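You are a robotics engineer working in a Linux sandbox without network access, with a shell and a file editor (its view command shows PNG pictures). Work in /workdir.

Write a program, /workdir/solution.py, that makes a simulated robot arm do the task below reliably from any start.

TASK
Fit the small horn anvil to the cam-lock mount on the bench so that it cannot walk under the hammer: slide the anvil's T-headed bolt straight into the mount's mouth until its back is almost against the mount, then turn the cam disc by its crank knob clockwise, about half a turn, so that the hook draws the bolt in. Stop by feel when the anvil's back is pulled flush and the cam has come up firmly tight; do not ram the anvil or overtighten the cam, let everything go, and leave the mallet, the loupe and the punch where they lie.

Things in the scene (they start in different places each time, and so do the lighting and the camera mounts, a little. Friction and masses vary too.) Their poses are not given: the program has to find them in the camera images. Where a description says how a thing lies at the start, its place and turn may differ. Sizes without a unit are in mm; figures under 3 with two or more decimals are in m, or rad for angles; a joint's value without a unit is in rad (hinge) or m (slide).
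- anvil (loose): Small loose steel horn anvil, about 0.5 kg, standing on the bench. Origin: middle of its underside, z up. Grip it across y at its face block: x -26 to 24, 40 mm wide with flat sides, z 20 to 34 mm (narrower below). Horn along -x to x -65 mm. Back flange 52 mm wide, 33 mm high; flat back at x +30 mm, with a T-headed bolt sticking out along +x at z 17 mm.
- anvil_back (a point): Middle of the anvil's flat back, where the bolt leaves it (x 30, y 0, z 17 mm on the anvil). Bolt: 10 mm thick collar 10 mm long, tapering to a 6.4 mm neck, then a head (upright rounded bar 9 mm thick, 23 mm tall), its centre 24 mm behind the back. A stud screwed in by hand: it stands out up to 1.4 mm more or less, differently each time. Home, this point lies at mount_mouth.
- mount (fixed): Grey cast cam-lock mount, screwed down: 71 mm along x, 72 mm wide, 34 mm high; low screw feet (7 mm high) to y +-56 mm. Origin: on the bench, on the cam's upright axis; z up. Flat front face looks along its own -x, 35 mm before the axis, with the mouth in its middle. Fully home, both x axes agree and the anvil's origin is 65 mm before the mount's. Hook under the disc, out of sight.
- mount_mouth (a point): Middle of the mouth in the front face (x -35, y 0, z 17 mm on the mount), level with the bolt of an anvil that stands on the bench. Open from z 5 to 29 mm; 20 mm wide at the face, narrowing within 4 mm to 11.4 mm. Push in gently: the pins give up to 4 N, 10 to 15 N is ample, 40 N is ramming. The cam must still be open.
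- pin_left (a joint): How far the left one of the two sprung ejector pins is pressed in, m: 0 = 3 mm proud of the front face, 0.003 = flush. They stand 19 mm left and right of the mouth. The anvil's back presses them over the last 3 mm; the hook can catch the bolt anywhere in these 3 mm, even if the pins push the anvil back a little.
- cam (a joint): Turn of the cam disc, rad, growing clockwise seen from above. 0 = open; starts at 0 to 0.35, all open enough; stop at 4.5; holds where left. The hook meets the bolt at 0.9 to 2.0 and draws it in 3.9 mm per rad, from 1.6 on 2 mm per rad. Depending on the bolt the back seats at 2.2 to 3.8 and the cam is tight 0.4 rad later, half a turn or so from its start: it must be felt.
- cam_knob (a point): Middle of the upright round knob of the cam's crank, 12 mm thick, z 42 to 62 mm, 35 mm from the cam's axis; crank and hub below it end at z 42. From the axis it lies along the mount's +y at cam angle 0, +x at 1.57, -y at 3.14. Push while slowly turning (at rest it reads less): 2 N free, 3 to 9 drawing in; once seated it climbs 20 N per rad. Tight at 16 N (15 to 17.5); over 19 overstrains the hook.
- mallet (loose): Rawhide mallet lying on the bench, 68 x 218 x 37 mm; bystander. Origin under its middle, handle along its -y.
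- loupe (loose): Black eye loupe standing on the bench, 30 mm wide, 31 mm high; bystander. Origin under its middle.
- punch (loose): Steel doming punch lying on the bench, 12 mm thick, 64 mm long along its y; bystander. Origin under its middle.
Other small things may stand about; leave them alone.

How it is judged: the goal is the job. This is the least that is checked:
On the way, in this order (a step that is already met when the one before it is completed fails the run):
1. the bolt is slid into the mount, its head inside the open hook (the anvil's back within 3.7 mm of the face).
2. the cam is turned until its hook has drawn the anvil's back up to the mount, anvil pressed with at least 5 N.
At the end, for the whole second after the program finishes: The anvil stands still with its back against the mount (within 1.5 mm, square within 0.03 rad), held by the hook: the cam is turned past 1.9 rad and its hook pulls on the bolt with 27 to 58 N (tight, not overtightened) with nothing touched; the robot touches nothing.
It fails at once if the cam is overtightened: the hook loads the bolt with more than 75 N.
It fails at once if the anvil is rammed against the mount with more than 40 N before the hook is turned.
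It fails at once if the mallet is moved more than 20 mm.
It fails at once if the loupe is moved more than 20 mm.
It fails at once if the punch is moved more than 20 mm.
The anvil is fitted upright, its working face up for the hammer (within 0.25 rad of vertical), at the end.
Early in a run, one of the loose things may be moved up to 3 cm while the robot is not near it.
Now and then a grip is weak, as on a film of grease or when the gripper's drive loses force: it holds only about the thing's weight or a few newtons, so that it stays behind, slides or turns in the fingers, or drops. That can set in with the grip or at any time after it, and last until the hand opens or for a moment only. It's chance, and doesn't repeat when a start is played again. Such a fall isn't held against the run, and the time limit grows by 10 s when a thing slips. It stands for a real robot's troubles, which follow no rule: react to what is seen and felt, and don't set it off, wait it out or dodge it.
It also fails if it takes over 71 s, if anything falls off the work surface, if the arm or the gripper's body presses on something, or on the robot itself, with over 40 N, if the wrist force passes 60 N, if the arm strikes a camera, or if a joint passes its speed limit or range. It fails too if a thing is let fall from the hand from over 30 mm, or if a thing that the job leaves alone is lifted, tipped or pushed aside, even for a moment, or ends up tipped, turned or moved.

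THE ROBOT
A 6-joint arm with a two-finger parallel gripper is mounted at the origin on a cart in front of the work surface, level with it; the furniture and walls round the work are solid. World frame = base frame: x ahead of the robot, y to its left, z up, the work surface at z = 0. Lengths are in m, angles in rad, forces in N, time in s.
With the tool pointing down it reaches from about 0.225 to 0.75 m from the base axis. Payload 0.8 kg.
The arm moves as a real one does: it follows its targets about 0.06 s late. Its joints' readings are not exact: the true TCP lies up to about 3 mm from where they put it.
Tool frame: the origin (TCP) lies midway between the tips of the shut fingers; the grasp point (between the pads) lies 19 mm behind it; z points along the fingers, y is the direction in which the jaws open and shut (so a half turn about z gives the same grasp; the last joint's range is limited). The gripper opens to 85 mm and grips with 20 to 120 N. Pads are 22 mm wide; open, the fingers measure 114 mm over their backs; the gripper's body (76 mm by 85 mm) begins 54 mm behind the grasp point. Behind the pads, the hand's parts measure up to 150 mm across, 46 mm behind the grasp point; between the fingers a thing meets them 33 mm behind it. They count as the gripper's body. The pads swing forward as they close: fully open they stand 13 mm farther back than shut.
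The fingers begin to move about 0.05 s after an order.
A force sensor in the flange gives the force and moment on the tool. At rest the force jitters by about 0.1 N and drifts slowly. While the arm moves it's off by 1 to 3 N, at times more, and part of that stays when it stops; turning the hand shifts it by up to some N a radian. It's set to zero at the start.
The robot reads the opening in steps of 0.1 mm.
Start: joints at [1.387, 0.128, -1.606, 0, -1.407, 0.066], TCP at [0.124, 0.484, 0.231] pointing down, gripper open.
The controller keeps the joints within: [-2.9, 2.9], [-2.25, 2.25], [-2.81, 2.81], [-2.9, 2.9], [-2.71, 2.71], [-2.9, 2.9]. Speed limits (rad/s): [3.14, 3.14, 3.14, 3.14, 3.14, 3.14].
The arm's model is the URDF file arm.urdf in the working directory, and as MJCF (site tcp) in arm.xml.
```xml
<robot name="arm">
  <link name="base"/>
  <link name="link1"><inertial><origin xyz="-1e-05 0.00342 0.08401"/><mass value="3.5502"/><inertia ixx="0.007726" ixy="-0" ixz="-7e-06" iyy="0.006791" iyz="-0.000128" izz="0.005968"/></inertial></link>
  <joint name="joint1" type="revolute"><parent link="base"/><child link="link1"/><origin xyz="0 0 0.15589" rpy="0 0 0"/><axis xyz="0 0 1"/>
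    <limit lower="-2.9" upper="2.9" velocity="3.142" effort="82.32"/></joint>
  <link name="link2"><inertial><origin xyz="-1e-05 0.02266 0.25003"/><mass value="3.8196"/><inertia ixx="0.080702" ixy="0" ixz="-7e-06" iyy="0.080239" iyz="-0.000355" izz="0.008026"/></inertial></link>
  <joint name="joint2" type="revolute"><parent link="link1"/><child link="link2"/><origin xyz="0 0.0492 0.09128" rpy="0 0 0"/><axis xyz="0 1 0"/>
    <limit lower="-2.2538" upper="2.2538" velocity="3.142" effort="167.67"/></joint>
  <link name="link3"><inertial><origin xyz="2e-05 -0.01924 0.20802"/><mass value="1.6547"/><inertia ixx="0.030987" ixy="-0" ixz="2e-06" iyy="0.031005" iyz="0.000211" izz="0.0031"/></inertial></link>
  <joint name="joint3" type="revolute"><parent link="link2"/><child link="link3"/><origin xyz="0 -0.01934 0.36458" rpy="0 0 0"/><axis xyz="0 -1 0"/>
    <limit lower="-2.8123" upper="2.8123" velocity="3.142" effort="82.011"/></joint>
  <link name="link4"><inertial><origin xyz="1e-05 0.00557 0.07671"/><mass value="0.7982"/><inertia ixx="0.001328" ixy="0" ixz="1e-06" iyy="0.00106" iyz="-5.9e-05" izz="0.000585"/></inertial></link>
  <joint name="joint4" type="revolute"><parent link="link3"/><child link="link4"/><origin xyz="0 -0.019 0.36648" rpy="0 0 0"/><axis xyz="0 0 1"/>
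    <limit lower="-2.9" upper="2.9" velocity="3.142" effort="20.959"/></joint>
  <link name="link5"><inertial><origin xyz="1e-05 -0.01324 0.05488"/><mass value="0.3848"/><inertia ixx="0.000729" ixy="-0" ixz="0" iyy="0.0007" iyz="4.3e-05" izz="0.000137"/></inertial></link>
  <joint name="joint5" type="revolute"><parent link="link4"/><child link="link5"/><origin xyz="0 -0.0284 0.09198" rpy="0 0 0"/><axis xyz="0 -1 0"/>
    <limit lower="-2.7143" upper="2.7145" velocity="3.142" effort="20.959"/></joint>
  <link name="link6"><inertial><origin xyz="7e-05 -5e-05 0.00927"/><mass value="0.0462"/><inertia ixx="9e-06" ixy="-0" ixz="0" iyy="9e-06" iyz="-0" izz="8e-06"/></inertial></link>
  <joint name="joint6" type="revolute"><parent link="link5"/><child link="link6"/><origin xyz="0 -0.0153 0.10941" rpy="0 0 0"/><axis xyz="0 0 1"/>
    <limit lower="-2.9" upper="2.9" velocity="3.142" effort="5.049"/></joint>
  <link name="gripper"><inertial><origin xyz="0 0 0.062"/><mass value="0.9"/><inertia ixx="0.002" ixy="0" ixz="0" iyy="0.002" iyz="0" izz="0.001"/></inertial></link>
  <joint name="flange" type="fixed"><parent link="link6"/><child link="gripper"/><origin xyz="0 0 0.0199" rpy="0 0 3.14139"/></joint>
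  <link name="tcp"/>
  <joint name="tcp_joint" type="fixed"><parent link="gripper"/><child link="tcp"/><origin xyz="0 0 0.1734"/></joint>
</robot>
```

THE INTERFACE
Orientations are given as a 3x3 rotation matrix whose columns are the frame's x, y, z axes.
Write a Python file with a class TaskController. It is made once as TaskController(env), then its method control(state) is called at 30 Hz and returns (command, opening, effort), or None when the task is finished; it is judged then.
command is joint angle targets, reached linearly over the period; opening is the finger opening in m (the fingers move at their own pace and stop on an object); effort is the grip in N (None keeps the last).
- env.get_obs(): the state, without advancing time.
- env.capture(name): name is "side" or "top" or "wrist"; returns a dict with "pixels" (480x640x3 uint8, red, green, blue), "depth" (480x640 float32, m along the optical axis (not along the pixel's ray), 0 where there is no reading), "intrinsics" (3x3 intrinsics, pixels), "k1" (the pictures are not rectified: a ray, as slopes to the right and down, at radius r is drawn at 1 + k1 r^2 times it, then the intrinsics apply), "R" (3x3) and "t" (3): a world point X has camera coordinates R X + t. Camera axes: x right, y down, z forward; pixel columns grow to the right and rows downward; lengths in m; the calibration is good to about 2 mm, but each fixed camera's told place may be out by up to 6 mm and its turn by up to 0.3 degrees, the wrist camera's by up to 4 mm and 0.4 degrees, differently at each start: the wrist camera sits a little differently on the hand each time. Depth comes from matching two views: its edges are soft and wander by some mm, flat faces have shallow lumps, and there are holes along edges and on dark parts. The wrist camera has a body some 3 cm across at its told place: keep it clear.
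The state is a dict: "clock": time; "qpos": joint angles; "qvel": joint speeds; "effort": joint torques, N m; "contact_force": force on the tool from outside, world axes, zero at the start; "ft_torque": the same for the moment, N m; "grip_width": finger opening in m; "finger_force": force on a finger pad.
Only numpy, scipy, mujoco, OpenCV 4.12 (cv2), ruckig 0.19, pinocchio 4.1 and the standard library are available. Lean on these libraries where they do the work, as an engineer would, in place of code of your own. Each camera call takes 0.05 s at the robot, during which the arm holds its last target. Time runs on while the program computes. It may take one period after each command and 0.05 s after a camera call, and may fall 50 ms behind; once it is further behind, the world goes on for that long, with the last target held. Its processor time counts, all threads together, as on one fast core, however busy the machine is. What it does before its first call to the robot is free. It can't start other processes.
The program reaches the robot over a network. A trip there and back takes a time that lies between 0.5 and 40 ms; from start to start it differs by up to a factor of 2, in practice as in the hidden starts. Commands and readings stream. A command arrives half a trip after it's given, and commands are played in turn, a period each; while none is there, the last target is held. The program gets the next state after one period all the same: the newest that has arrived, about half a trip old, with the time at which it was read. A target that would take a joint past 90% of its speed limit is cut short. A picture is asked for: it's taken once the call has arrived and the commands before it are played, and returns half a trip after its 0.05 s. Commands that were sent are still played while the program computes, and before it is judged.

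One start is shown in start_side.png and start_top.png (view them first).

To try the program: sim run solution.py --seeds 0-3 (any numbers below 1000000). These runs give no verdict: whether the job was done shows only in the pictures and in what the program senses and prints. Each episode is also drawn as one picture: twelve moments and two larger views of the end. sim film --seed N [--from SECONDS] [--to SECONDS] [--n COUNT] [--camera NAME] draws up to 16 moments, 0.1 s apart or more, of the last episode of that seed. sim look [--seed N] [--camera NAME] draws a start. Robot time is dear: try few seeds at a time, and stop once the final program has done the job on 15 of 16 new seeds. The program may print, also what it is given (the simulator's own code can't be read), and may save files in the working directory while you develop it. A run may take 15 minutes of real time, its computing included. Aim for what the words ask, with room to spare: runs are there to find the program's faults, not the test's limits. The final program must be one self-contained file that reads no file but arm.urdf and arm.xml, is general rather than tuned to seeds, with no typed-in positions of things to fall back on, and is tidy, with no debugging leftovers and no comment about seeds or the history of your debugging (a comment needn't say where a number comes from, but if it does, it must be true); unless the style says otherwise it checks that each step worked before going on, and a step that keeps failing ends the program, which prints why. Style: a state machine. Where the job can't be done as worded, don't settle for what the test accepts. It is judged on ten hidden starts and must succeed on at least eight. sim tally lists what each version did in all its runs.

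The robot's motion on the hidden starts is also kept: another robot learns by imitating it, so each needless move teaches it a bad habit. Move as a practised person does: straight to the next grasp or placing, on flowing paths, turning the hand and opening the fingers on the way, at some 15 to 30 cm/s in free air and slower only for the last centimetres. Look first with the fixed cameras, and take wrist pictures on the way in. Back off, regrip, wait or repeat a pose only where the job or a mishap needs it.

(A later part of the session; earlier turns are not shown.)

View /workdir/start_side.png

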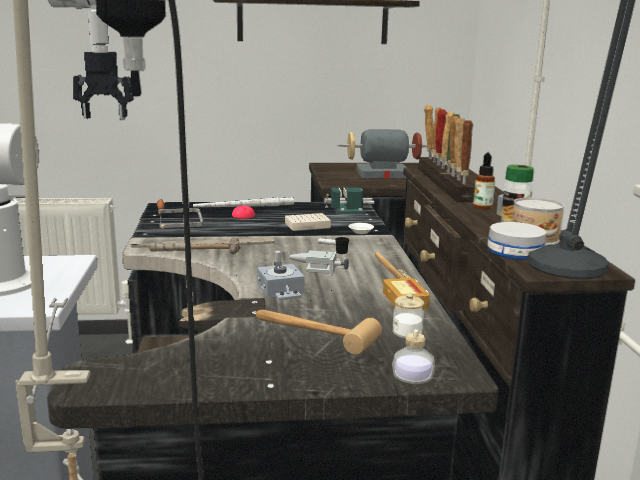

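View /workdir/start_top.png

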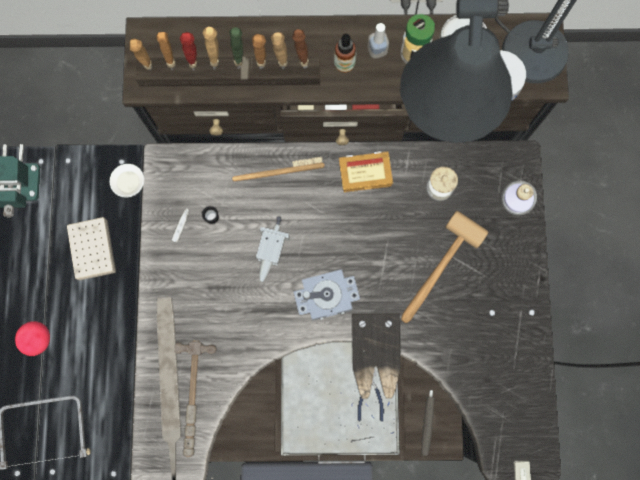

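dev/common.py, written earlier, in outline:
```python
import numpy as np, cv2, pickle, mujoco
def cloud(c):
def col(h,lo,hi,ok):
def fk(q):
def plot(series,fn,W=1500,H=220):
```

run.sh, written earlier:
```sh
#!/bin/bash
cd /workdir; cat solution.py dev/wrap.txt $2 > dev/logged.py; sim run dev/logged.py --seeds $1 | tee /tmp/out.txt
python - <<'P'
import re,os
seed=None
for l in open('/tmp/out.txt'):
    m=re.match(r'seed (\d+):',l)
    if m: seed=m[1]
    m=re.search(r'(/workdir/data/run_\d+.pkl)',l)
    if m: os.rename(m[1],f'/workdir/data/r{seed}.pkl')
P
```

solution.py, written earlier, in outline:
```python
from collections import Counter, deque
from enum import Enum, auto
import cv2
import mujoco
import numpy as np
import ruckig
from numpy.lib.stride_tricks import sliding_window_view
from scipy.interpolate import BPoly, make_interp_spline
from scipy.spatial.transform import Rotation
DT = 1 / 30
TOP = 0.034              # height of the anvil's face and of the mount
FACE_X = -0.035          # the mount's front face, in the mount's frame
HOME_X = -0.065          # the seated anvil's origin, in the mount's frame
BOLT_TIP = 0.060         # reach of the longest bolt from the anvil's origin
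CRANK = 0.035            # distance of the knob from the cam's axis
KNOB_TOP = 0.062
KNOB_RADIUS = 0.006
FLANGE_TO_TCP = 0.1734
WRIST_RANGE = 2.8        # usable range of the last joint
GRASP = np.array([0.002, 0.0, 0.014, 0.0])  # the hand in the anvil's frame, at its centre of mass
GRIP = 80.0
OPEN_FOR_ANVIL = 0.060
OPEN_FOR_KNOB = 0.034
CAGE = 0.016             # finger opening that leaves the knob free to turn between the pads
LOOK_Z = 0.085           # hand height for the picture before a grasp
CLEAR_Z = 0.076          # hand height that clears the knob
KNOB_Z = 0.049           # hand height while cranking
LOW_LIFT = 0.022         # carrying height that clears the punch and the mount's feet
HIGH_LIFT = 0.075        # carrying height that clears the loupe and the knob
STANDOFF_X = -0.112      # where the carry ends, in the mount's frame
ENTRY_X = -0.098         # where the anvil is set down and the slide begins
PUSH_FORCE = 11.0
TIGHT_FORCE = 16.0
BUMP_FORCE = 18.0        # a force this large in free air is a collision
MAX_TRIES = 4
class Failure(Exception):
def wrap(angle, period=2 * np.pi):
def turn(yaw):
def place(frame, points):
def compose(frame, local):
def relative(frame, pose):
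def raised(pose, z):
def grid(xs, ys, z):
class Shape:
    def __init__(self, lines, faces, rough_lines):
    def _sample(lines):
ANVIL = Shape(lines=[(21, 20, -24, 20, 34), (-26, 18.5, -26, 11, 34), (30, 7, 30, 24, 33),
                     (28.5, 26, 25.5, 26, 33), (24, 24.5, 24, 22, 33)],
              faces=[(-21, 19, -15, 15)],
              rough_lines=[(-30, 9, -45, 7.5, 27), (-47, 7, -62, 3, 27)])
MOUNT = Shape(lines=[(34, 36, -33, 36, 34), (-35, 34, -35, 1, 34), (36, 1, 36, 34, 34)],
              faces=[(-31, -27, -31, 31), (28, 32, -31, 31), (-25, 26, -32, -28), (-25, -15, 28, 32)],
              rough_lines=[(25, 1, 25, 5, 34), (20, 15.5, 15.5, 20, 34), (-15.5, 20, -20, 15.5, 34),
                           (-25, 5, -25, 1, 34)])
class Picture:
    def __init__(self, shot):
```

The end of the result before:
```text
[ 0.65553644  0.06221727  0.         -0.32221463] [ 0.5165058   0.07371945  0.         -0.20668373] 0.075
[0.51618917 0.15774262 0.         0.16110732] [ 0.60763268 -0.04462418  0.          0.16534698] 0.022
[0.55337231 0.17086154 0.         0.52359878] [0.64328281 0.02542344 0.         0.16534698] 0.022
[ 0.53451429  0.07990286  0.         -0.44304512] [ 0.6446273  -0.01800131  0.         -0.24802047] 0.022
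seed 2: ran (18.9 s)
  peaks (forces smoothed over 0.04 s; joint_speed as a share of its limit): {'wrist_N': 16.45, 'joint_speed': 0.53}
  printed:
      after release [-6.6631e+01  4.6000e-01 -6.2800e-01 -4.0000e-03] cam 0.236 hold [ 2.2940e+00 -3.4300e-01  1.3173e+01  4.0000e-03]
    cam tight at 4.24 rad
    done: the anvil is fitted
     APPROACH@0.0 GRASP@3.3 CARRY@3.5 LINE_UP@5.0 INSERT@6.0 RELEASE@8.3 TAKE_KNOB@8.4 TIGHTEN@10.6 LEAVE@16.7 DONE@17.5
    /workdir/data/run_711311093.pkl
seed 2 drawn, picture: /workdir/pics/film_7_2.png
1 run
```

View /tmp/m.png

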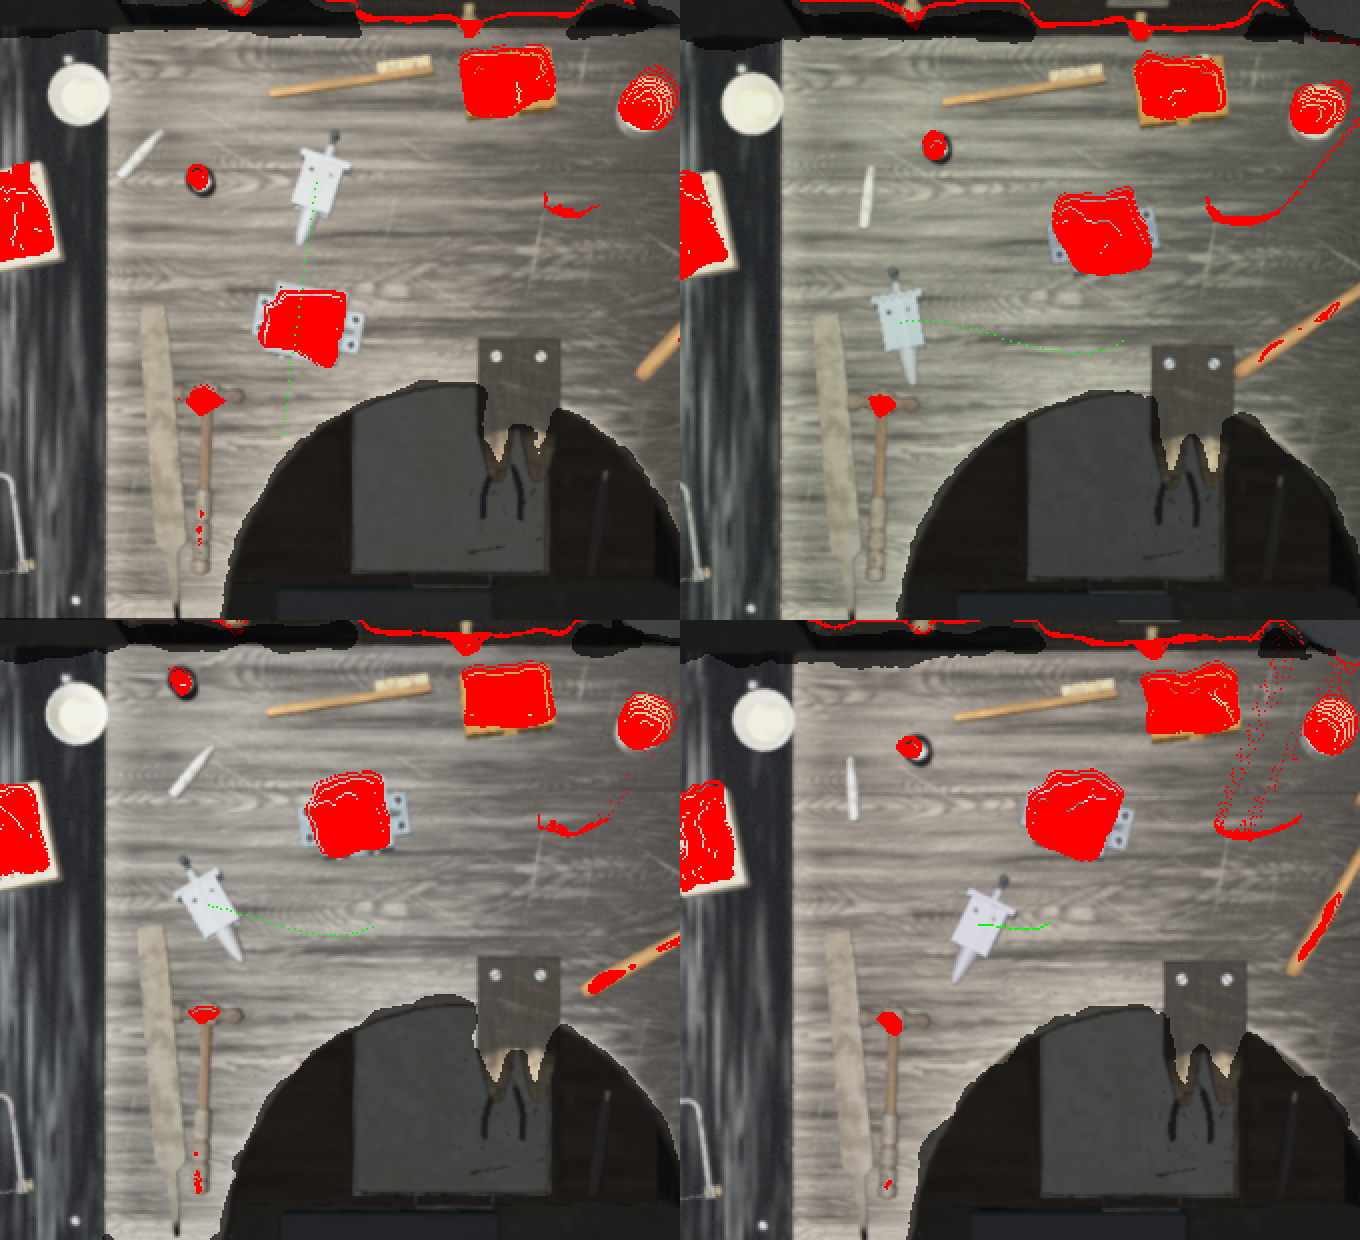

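```bash
cd /workdir/dev; cat > tr.py <<'E'
import sys; sys.path.insert(0,'/workdir')
from common import *; import solution as S
def crank(log):
    L=[l for l in log if l['state'] in('TIGHTEN',)]; out=[]
    for l in L:
        p,R=fk(l['qpos']); h=S.relative(l['mount'],np.r_[p,0]); a=l['cam']+S.wrap(np.arctan2(h[0],h[1])-l['cam'])-(l['grip_width']/2-.006)/.035
        w=np.r_[l['contact_force'],l['ft_torque']]-l['unl']; R=S.turn(l['mount'][3]-a); lev=.1734-.0065
        f=np.array([-w[4]/lev,w[3]/lev,w[2]])@R
        out.append([l['clock'],a,-f[0],-(w[:3]@R)[0],l['finger_force'],f[1],f[2],l['grip_width']])
    return np.array(out)
if __name__=='__main__':
    log,shots=pickle.load(open(f'../data/r{sys.argv[1]}.pkl','rb'))
    t=np.array([l['clock'] for l in log]); g=lambda k:np.array([l[k] for l in log])
    P=np.array([fk(l['qpos'])[0] for l in log]); v=np.r_[0,np.linalg.norm(np.diff(P,axis=0),axis=1)/np.maximum(np.diff(t),1e-3)]
    c=crank(log); T=g('ft_torque')
    se=[('Fx Fy (moment) Fz',t,np.c_[-T[:,1]/.173,T[:,0]/.173,g('contact_force')[:,2]]),('ff, width',t,np.c_[g('finger_force'),g('grip_width')*1e3]),('speed, z',t,np.c_[v,P[:,2]]),('cpu',t,g('cpu'))]
    if len(c): se+=[('push: moment, force, pad',c[:,1],c[:,2:5]),('radial, vertical',c[:,1],c[:,5:7]),('width',c[:,1],c[:,7]*1e3)]
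    plot(se,'/tmp/p.png')
E
python tr.py 2
```

View /tmp/p.png

View /workdir/pics/film_7_2.png

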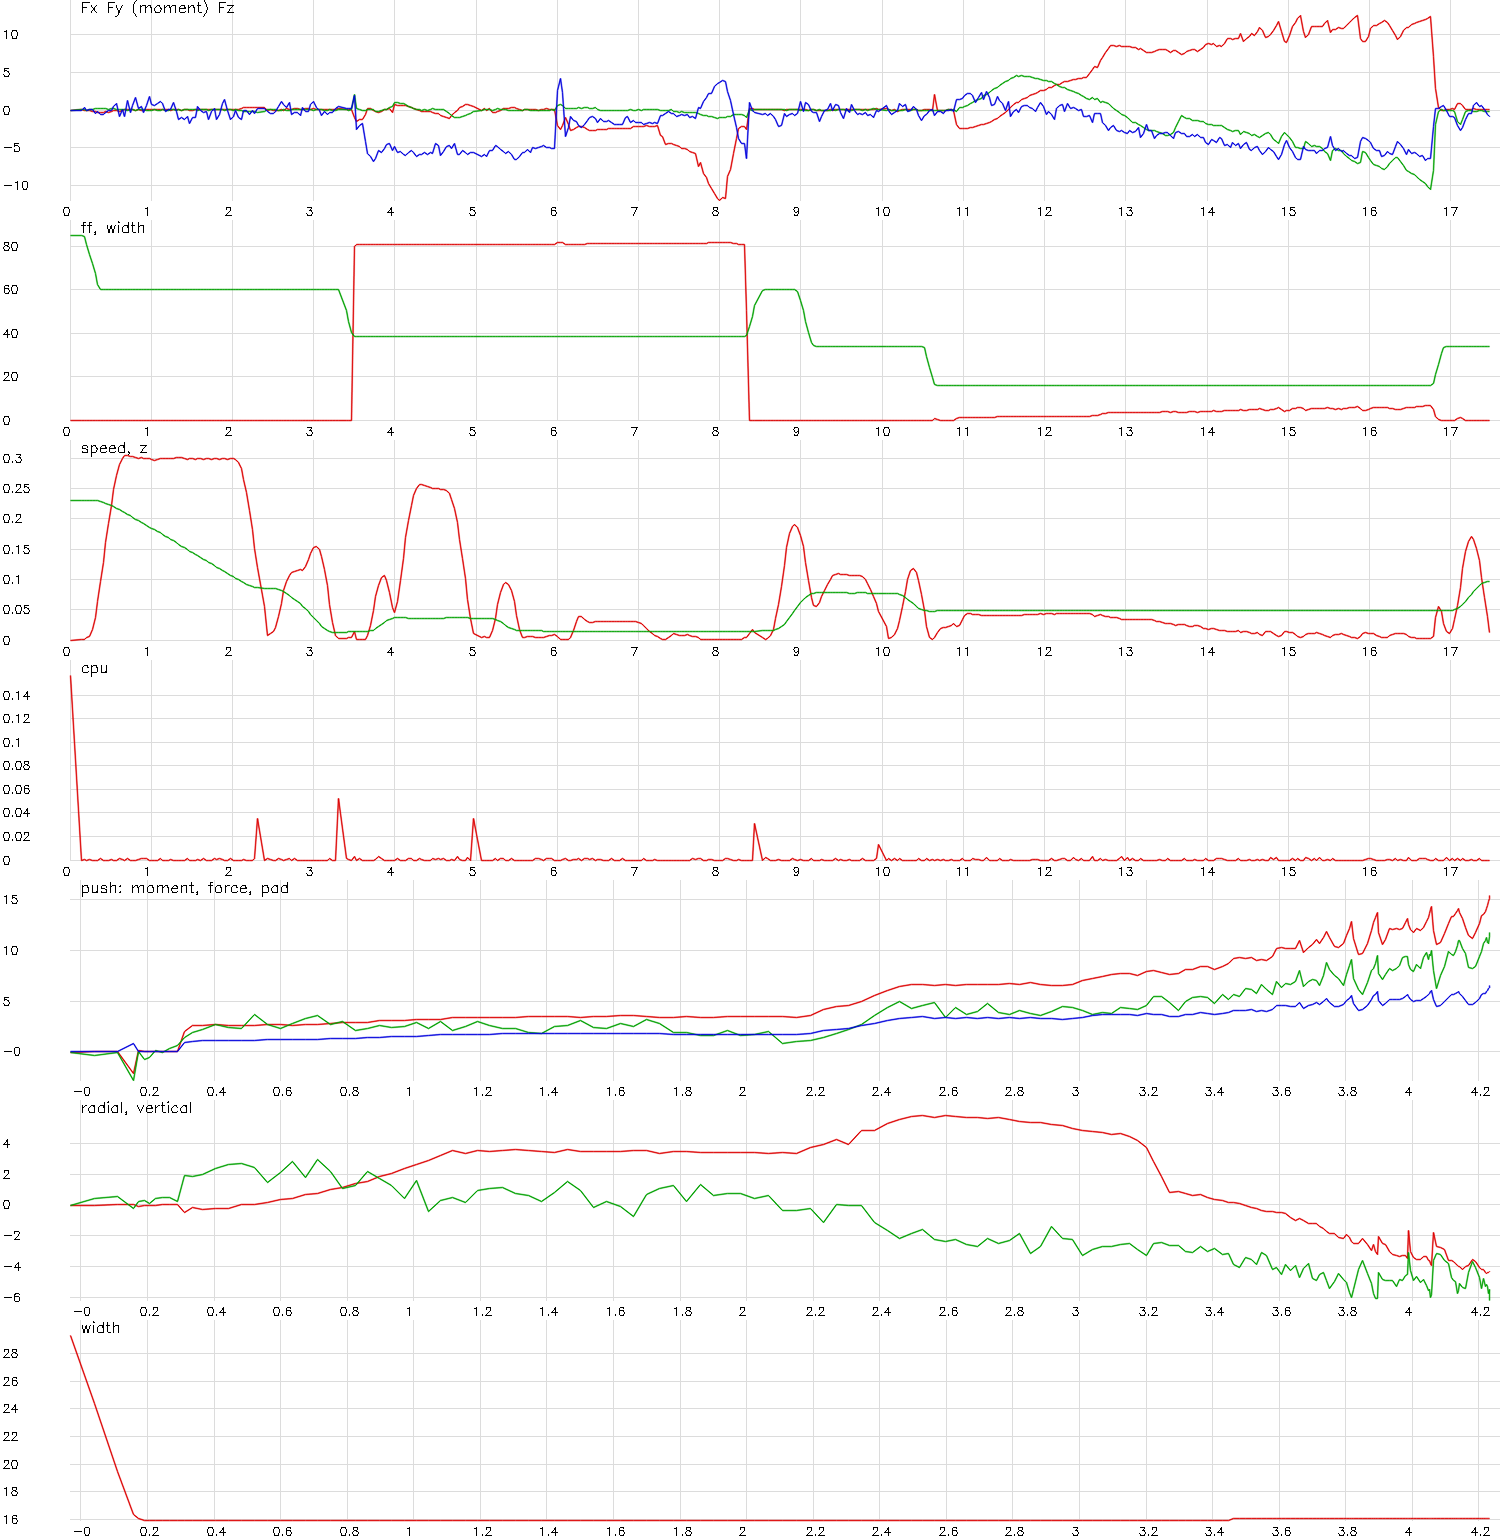

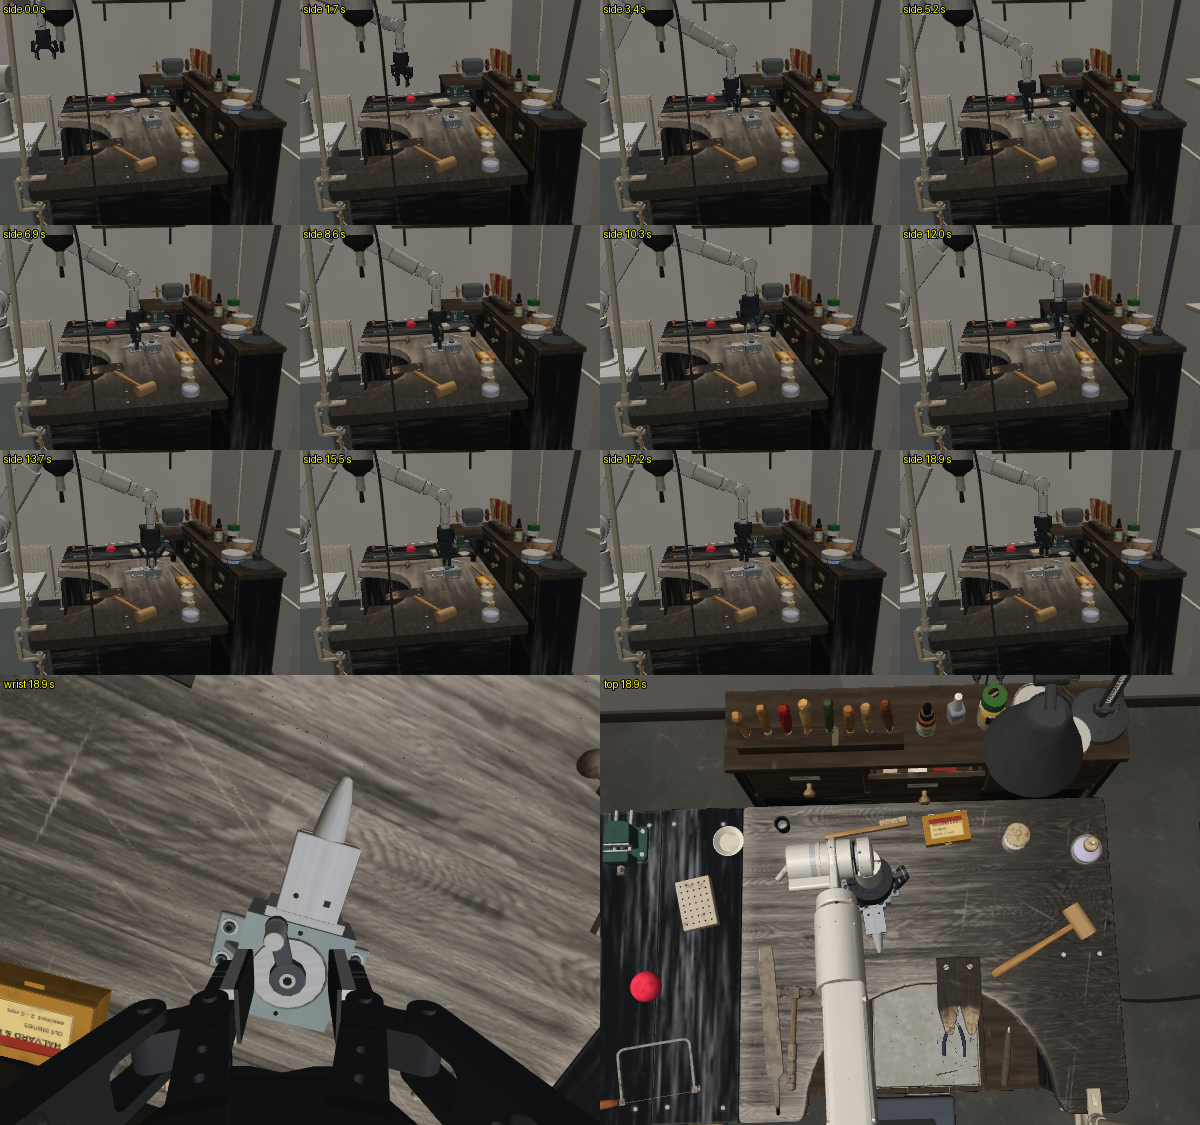

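```bash
cd /workdir/dev; cat > an.py <<'E'
from tr import *
np.set_printoptions(precision=4,suppress=True,linewidth=150)
def bolt(P,a):
    g=S.grid(np.arange(.046,.063,.0001),np.arange(-.007,.007,.0001),.024); c,h=P.sample(S.place(a,g))
    best=None; ang=np.linspace(-2,2,41); v=cv2.GaussianBlur(c.mean(2),(0,0),1.5)
    for i in range(55,106):
        for j in range(60,81):
            s=(v[np.rint(i+48*np.cos(ang)).astype(int),np.rint(j+48*np.sin(ang)).astype(int)]-v[np.rint(i+42*np.cos(ang)).astype(int),np.rint(j+42*np.sin(ang)).astype(int)]).mean()
            if best is None or s>best[0]: best=(s,i,j)
    return round(46+best[1]*.1-54,2)
def final(log,shots):
    M=log[-1]['mount']; P=S.Picture([s for s in shots if s[1]=='wrist'][-1][3])
    m,_=S.locate(P,S.MOUNT,M,.008,.04); a,_=S.locate(P,S.ANVIL,S.compose(M,[-.065,0,0,0]),.008,.04)
    k=S.locate_knob(P,np.r_[log[-1]['pose'][:2],.062]); ref=m if m is not None else S.compose(a,[.065,0,0,0])
    r=S.relative(ref,np.r_[k,0]); return np.arctan2(r[0],r[1])%(2*np.pi),np.hypot(*r[:2]),None if (a is None or m is None) else S.relative(m,a)
def boltlen(log,shots):
    s=[s for s in shots if s[0]=='LINE_UP'][-1]; P=S.Picture(s[3]); l=min(log,key=lambda l:abs(l['clock']-s[2]))
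    a,_=S.locate(P,S.ANVIL,l['pose']-[0,0,.014,0],.02,.2); return bolt(P,a)
if __name__=='__main__':
    log,shots=pickle.load(open(f'../data/r{sys.argv[1]}.pkl','rb'))
    print('bolt',boltlen(log,shots),'final',final(log,shots))
    c=crank(log); L=[l for l in log if l['state']=='TIGHTEN']; cam=np.array([l['cam'] for l in L]); k=c[:,1]>3.2
    F=np.array([l['contact_force'] for l in log]);T=np.array([l['ft_torque'] for l in log])
    d=lambda x:x[3:]-x[:-3]
    X=np.r_[-d(T)[:,1],d(T)[:,0]];Y=np.r_[d(F)[:,0],d(F)[:,1]]; st=np.array([l['state'] in('TIGHTEN','LEAVE') for l in log])[3:]; st=np.r_[st,st]
    print('lever',(X[st]@X[st])/(X[st]@Y[st]), 'ins',(X[~st]@X[~st])/(X[~st]@Y[~st]))
    qv=np.array([l['qvel'] for l in L])
    plot([('push',c[k,0],np.c_[c[k,2],c[k,3],2*c[k,4]]),('angle',c[k,0],np.c_[c[k,1],cam[k]]),('lag',c[k,0],cam[k]-c[k,1]),('qvel',c[k,0],qv[k,:5])],'/tmp/p.png',H=300)
E
python an.py 2
```

View /tmp/p.png

```text
bolt 2.1 final (np.float64(4.2685251022799795), np.float64(0.036428031780489416), array([-0.0658,  0.0007, -0.0004, -0.0043]))
lever 0.18851399699421506 ins 0.17065423869545002
```

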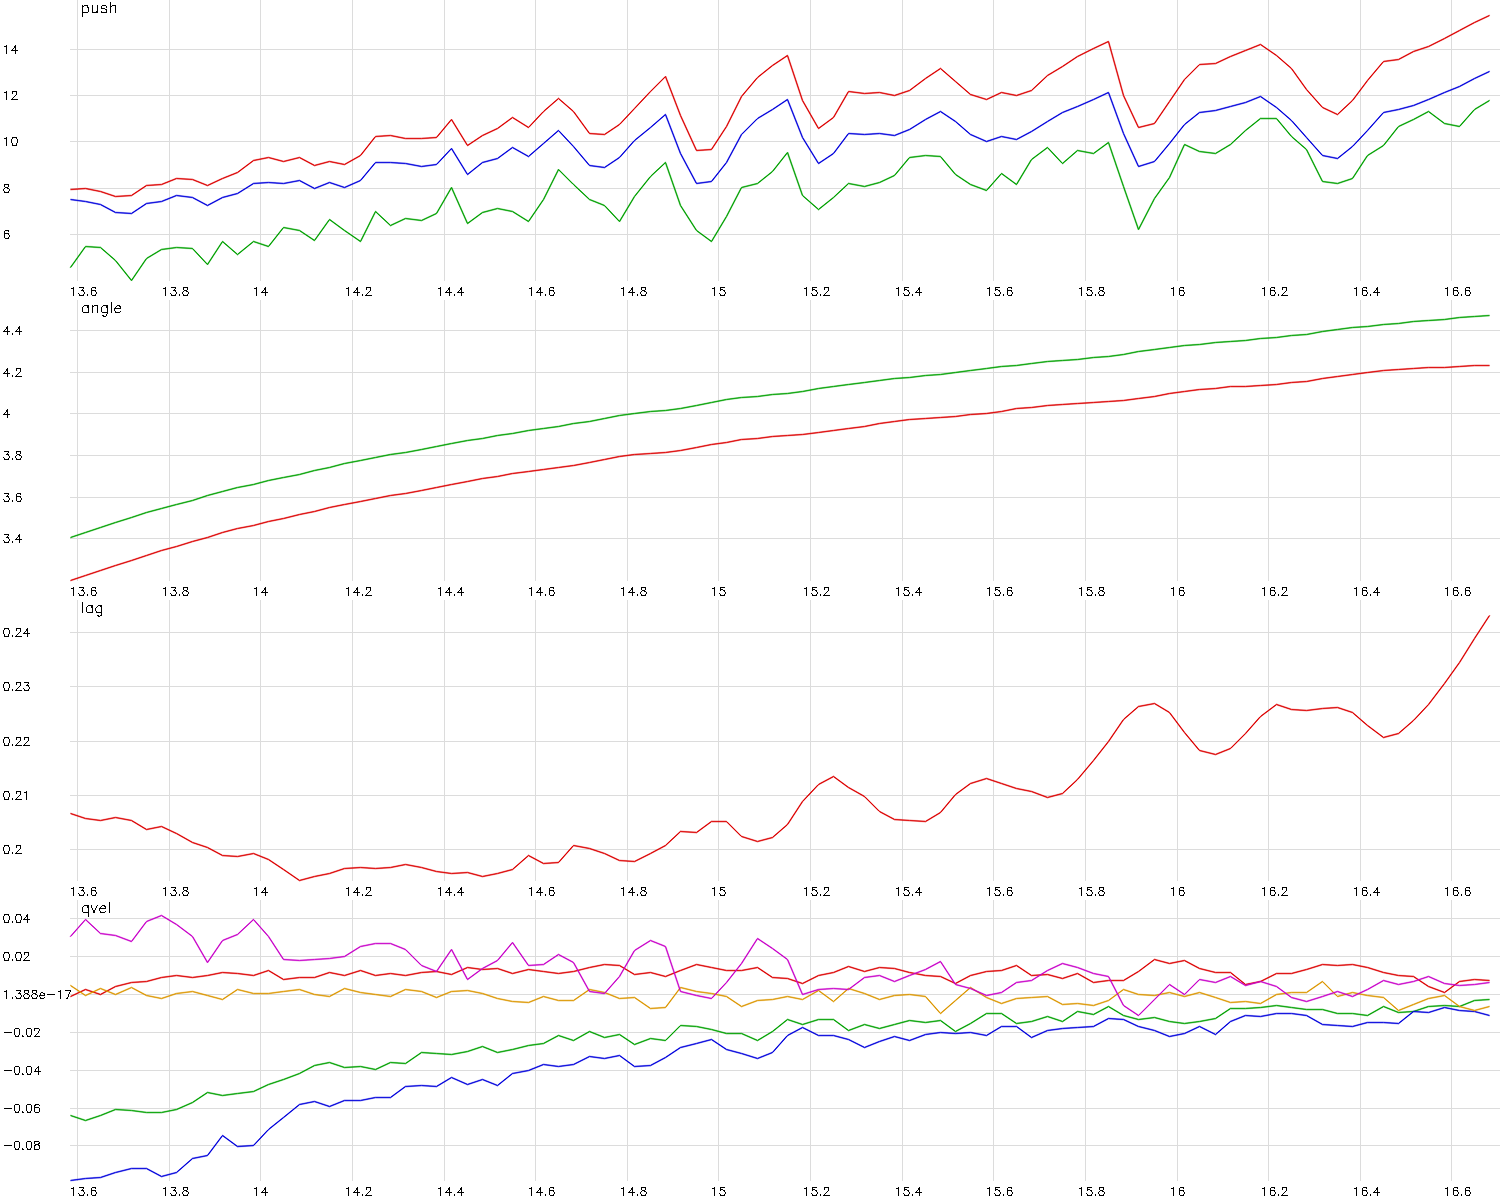

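```bash
cd /workdir; cp data/r2.pkl data/r2a.pkl; cat > dev/x1.txt <<'E'
def _tighten(self):
    self.unloaded = self._wrench(6)
    rate, angle, push = 0.0, self.cam, 0.0
    while push < 17.5 and angle<4.3:
        rate = min(rate + 3.0 * DT, np.interp(angle, [1.2, 1.7], [1.2, 0.4]))
        angle, push = yield from self._crank(rate)
    for i in range(20): yield from self._crank(1e-6)
    return State.LEAVE
TaskController._tighten=_tighten
E
dev/run.sh 2-3 dev/x1.txt; cd dev; cat > cr.py <<'E'
from an import *
se=[]
for s in sys.argv[1:]:
    log,shots=pickle.load(open(f'../data/r{s}.pkl','rb')); c=crank(log)
    try: info=(boltlen(log,shots),final(log,shots))
    except Exception as e: info=repr(e)
    print(s,info)
    k=c[:,1]>1.0
    se.append((f'{s}: moment, force, 2pad, radial, vertical',c[k,1],np.c_[c[k,2],c[k,3],2*c[k,4],c[k,5],c[k,6]]))
plot(se,'/tmp/p.png',H=min(450,1600//len(se)))
E
python cr.py 2a 2 3
```

View /tmp/p.png

```text
seed 2: ran (21.87 s)
  peaks (forces smoothed over 0.04 s; joint_speed as a share of its limit): {'wrist_N': 15.29, 'joint_speed': 0.53}
  printed:
      after release [-6.6631e+01  4.6000e-01 -6.2800e-01 -4.0000e-03] cam 0.236 hold [ 2.2940e+00 -3.4300e-01  1.3173e+01  4.0000e-03]
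    done: the anvil is fitted
     APPROACH@0.0 GRASP@3.3 CARRY@3.5 LINE_UP@5.0 INSERT@6.0 RELEASE@8.3 TAKE_KNOB@8.4 TIGHTEN@10.6 LEAVE@19.7 DONE@20.4
    /workdir/data/run_917280526.pkl
seed 3: ran (19.19 s, 0.05 s of it while the program computed)
  peaks (forces smoothed over 0.04 s; joint_speed as a share of its limit): {'wrist_N': 18.5, 'joint_speed': 0.55}
  printed:
      after release [-6.662e+01  3.680e-01 -1.670e-01  3.000e-03] cam 0.202 hold [ 1.5640e+00  2.0200e-01  1.4084e+01 -6.0000e-03]
    done: the anvil is fitted
     APPROACH@0.0 GRASP@3.5 CARRY@3.8 LINE_UP@4.8 INSERT@5.8 RELEASE@8.0 TAKE_KNOB@8.2 TIGHTEN@10.3 LEAVE@17.0 DONE@17.8
    /workdir/data/run_648591909.pkl
seed 2 drawn, picture: /workdir/pics/film_9_2.png
seed 3 drawn, picture: /workdir/pics/film_9_3.png
2 run
2a (2.1, (np.float64(4.2685251022799795), np.float64(0.036428031780489416), array([-0.0658,  0.0007, -0.0004, -0.0043])))
2 (2.1, (np.float64(4.3636487628698335), np.float64(0.03622828033202747), array([-0.0657,  0.0006, -0.0005, -0.0014])))
3 (0.9, (np.float64(3.398348628127635), np.float64(0.03601120866113423), array([-0.0652,  0.001 , -0.0009,  0.0028])))
```

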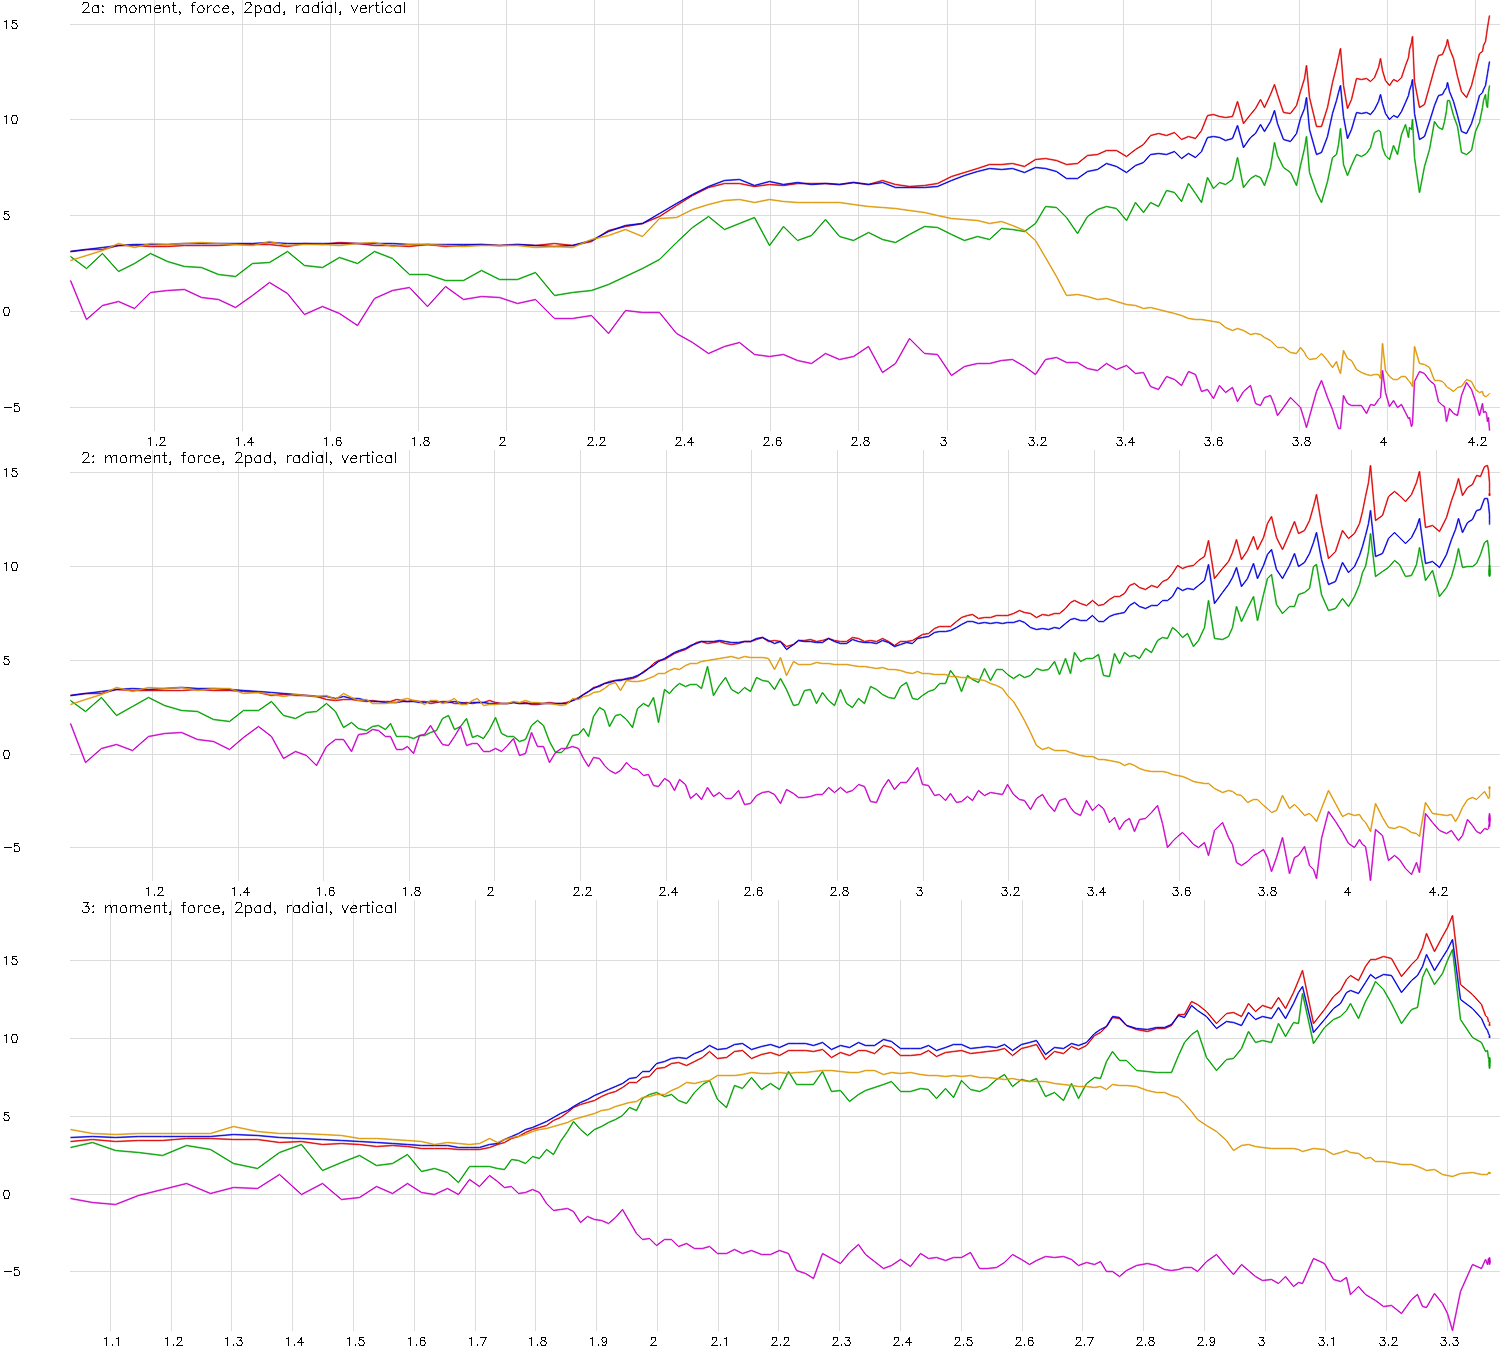

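```bash
cd /workdir; cp data/r2.pkl data/r2b.pkl; cp data/r3.pkl data/r3b.pkl; cat > dev/x2.txt <<'E'
def _tighten(self):
    self.unloaded = self._wrench(6)
    rate, angle, push = 0.0, self.cam, 0.0
    nxt=0.4; hist=[0]*6
    while np.mean(hist[-6:]) < 18.5 and angle<4.38:
        rate = min(rate + 3.0 * DT, np.interp(angle, [1.2, 1.7], [1.2, 0.3]))
        angle, push = yield from self._crank(rate); hist.append(push)
        if angle>nxt: self.env.capture('side'); self.env.capture('wrist') if angle>2.6 and int(nxt*10+.5)%2 else 0; nxt+=.1 if angle>1.5 else .4
    for i in range(20): yield from self._crank(1e-6)
    return State.LEAVE
TaskController._tighten=_tighten
E
dev/run.sh 2-3 dev/x2.txt; cd dev; cat > side.py <<'E'
from an import *
se=[];ims=[]
for s in sys.argv[1:]:
    log,shots=pickle.load(open(f'../data/r{s}.pkl','rb')); c=crank(log); M=log[-1]['mount']
    sh=[x for x in shots if x[1]=='side']; A=S.compose(M,[-.065,0,0,0]); ref=None; out=[]
    g=np.stack(np.meshgrid(np.arange(-.075,.012,.0005),[-.0],np.arange(.045,-.012,-.0005)),-1)[0].transpose(1,0,2)
    for x in sh[::-1]:
        im=S.Picture(x[3]).sample(S.place(A,g))[0].mean(2).astype(np.float32)
        if ref is None: ref=im; ims.append(cv2.resize(im,None,fx=3,fy=3))
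        w=np.eye(2,3,dtype=np.float32); _,w=cv2.findTransformECC(ref,im,w,cv2.MOTION_TRANSLATION,(3,100,1e-6),None,5)
        out.append((np.interp(x[2],c[:,0],c[:,1]),w[0,2]*.5,w[1,2]*.5))
    out=np.array(out)[::-1]; k=c[:,1]>out[0,0]
    se+= [(s+' anvil x,z',out[:,0],out[:,1:]),('push',c[k,1],np.c_[c[k,2],2*c[k,4],c[k,5]])]
    for x in shots:
        if x[0]=='TIGHTEN' and x[1]=='wrist':
            P=S.Picture(x[3]); m,_=S.locate(P,S.MOUNT,M,.005,.04); a,_=S.locate(P,S.ANVIL,A,.005,.04)
            print(s,np.interp(x[2],c[:,0],c[:,1]).round(2),None if a is None else S.relative(M,a),None if m is None else S.relative(M,m))
plot(se,'/tmp/p.png',H=330); cv2.imwrite('/tmp/m.png',np.hstack(ims))
E
python side.py 2 3
```

View /tmp/p.png

```text
seed 2: stopped at 25.77 s: the program stopped with an error, or used up its computing time (25.77 s)
  peaks (forces smoothed over 0.04 s; joint_speed as a share of its limit): {'wrist_N': 15.89, 'joint_speed': 0.53}
  printed:
    Traceback (most recent call last):
      File "/workdir/dev/logged.py", line 870, in control
        f=f'/workdir/data/run_{s.id}.pkl'; pickle.dump((s.log,s.shots),open(f,'wb')); print(s.line); print(f)
                                           ~~~~~~~~~~~^^^^^^^^^^^^^^^^^^^^^^^^^^^^^^
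    OSError: [Errno 27] File too large
      after release [-6.6631e+01  4.6000e-01 -6.2800e-01 -4.0000e-03] cam 0.236 hold [ 2.2940e+00 -3.4300e-01  1.3173e+01  4.0000e-03]
    done: the anvil is fitted
seed 3: stopped at 24.22 s: the program stopped with an error, or used up its computing time (24.22 s)
  peaks (forces smoothed over 0.04 s; joint_speed as a share of its limit): {'wrist_N': 20.3, 'joint_speed': 0.55}
  printed:
    Traceback (most recent call last):
      File "/workdir/dev/logged.py", line 870, in control
        f=f'/workdir/data/run_{s.id}.pkl'; pickle.dump((s.log,s.shots),open(f,'wb')); print(s.line); print(f)
                                           ~~~~~~~~~~~^^^^^^^^^^^^^^^^^^^^^^^^^^^^^^
    OSError: [Errno 27] File too large
      after release [-6.6574e+01  3.6600e-01 -3.2800e-01  2.0000e-03] cam 0.202 hold [ 1.8050e+00  2.0000e-01  1.1548e+01 -6.0000e-03]
    done: the anvil is fitted
seed 2 drawn, picture: /workdir/pics/film_11_2.png
seed 3 drawn, picture: /workdir/pics/film_11_3.png
2 run
Traceback (most recent call last):
  File "/workdir/dev/side.py", line 12, in <module>
    out=np.array(out)[::-1]; k=c[:,1]>out[0,0]
                                      ~~~^^^^^
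IndexError: too many indices for array: array is 1-dimensional, but 2 were indexed
```

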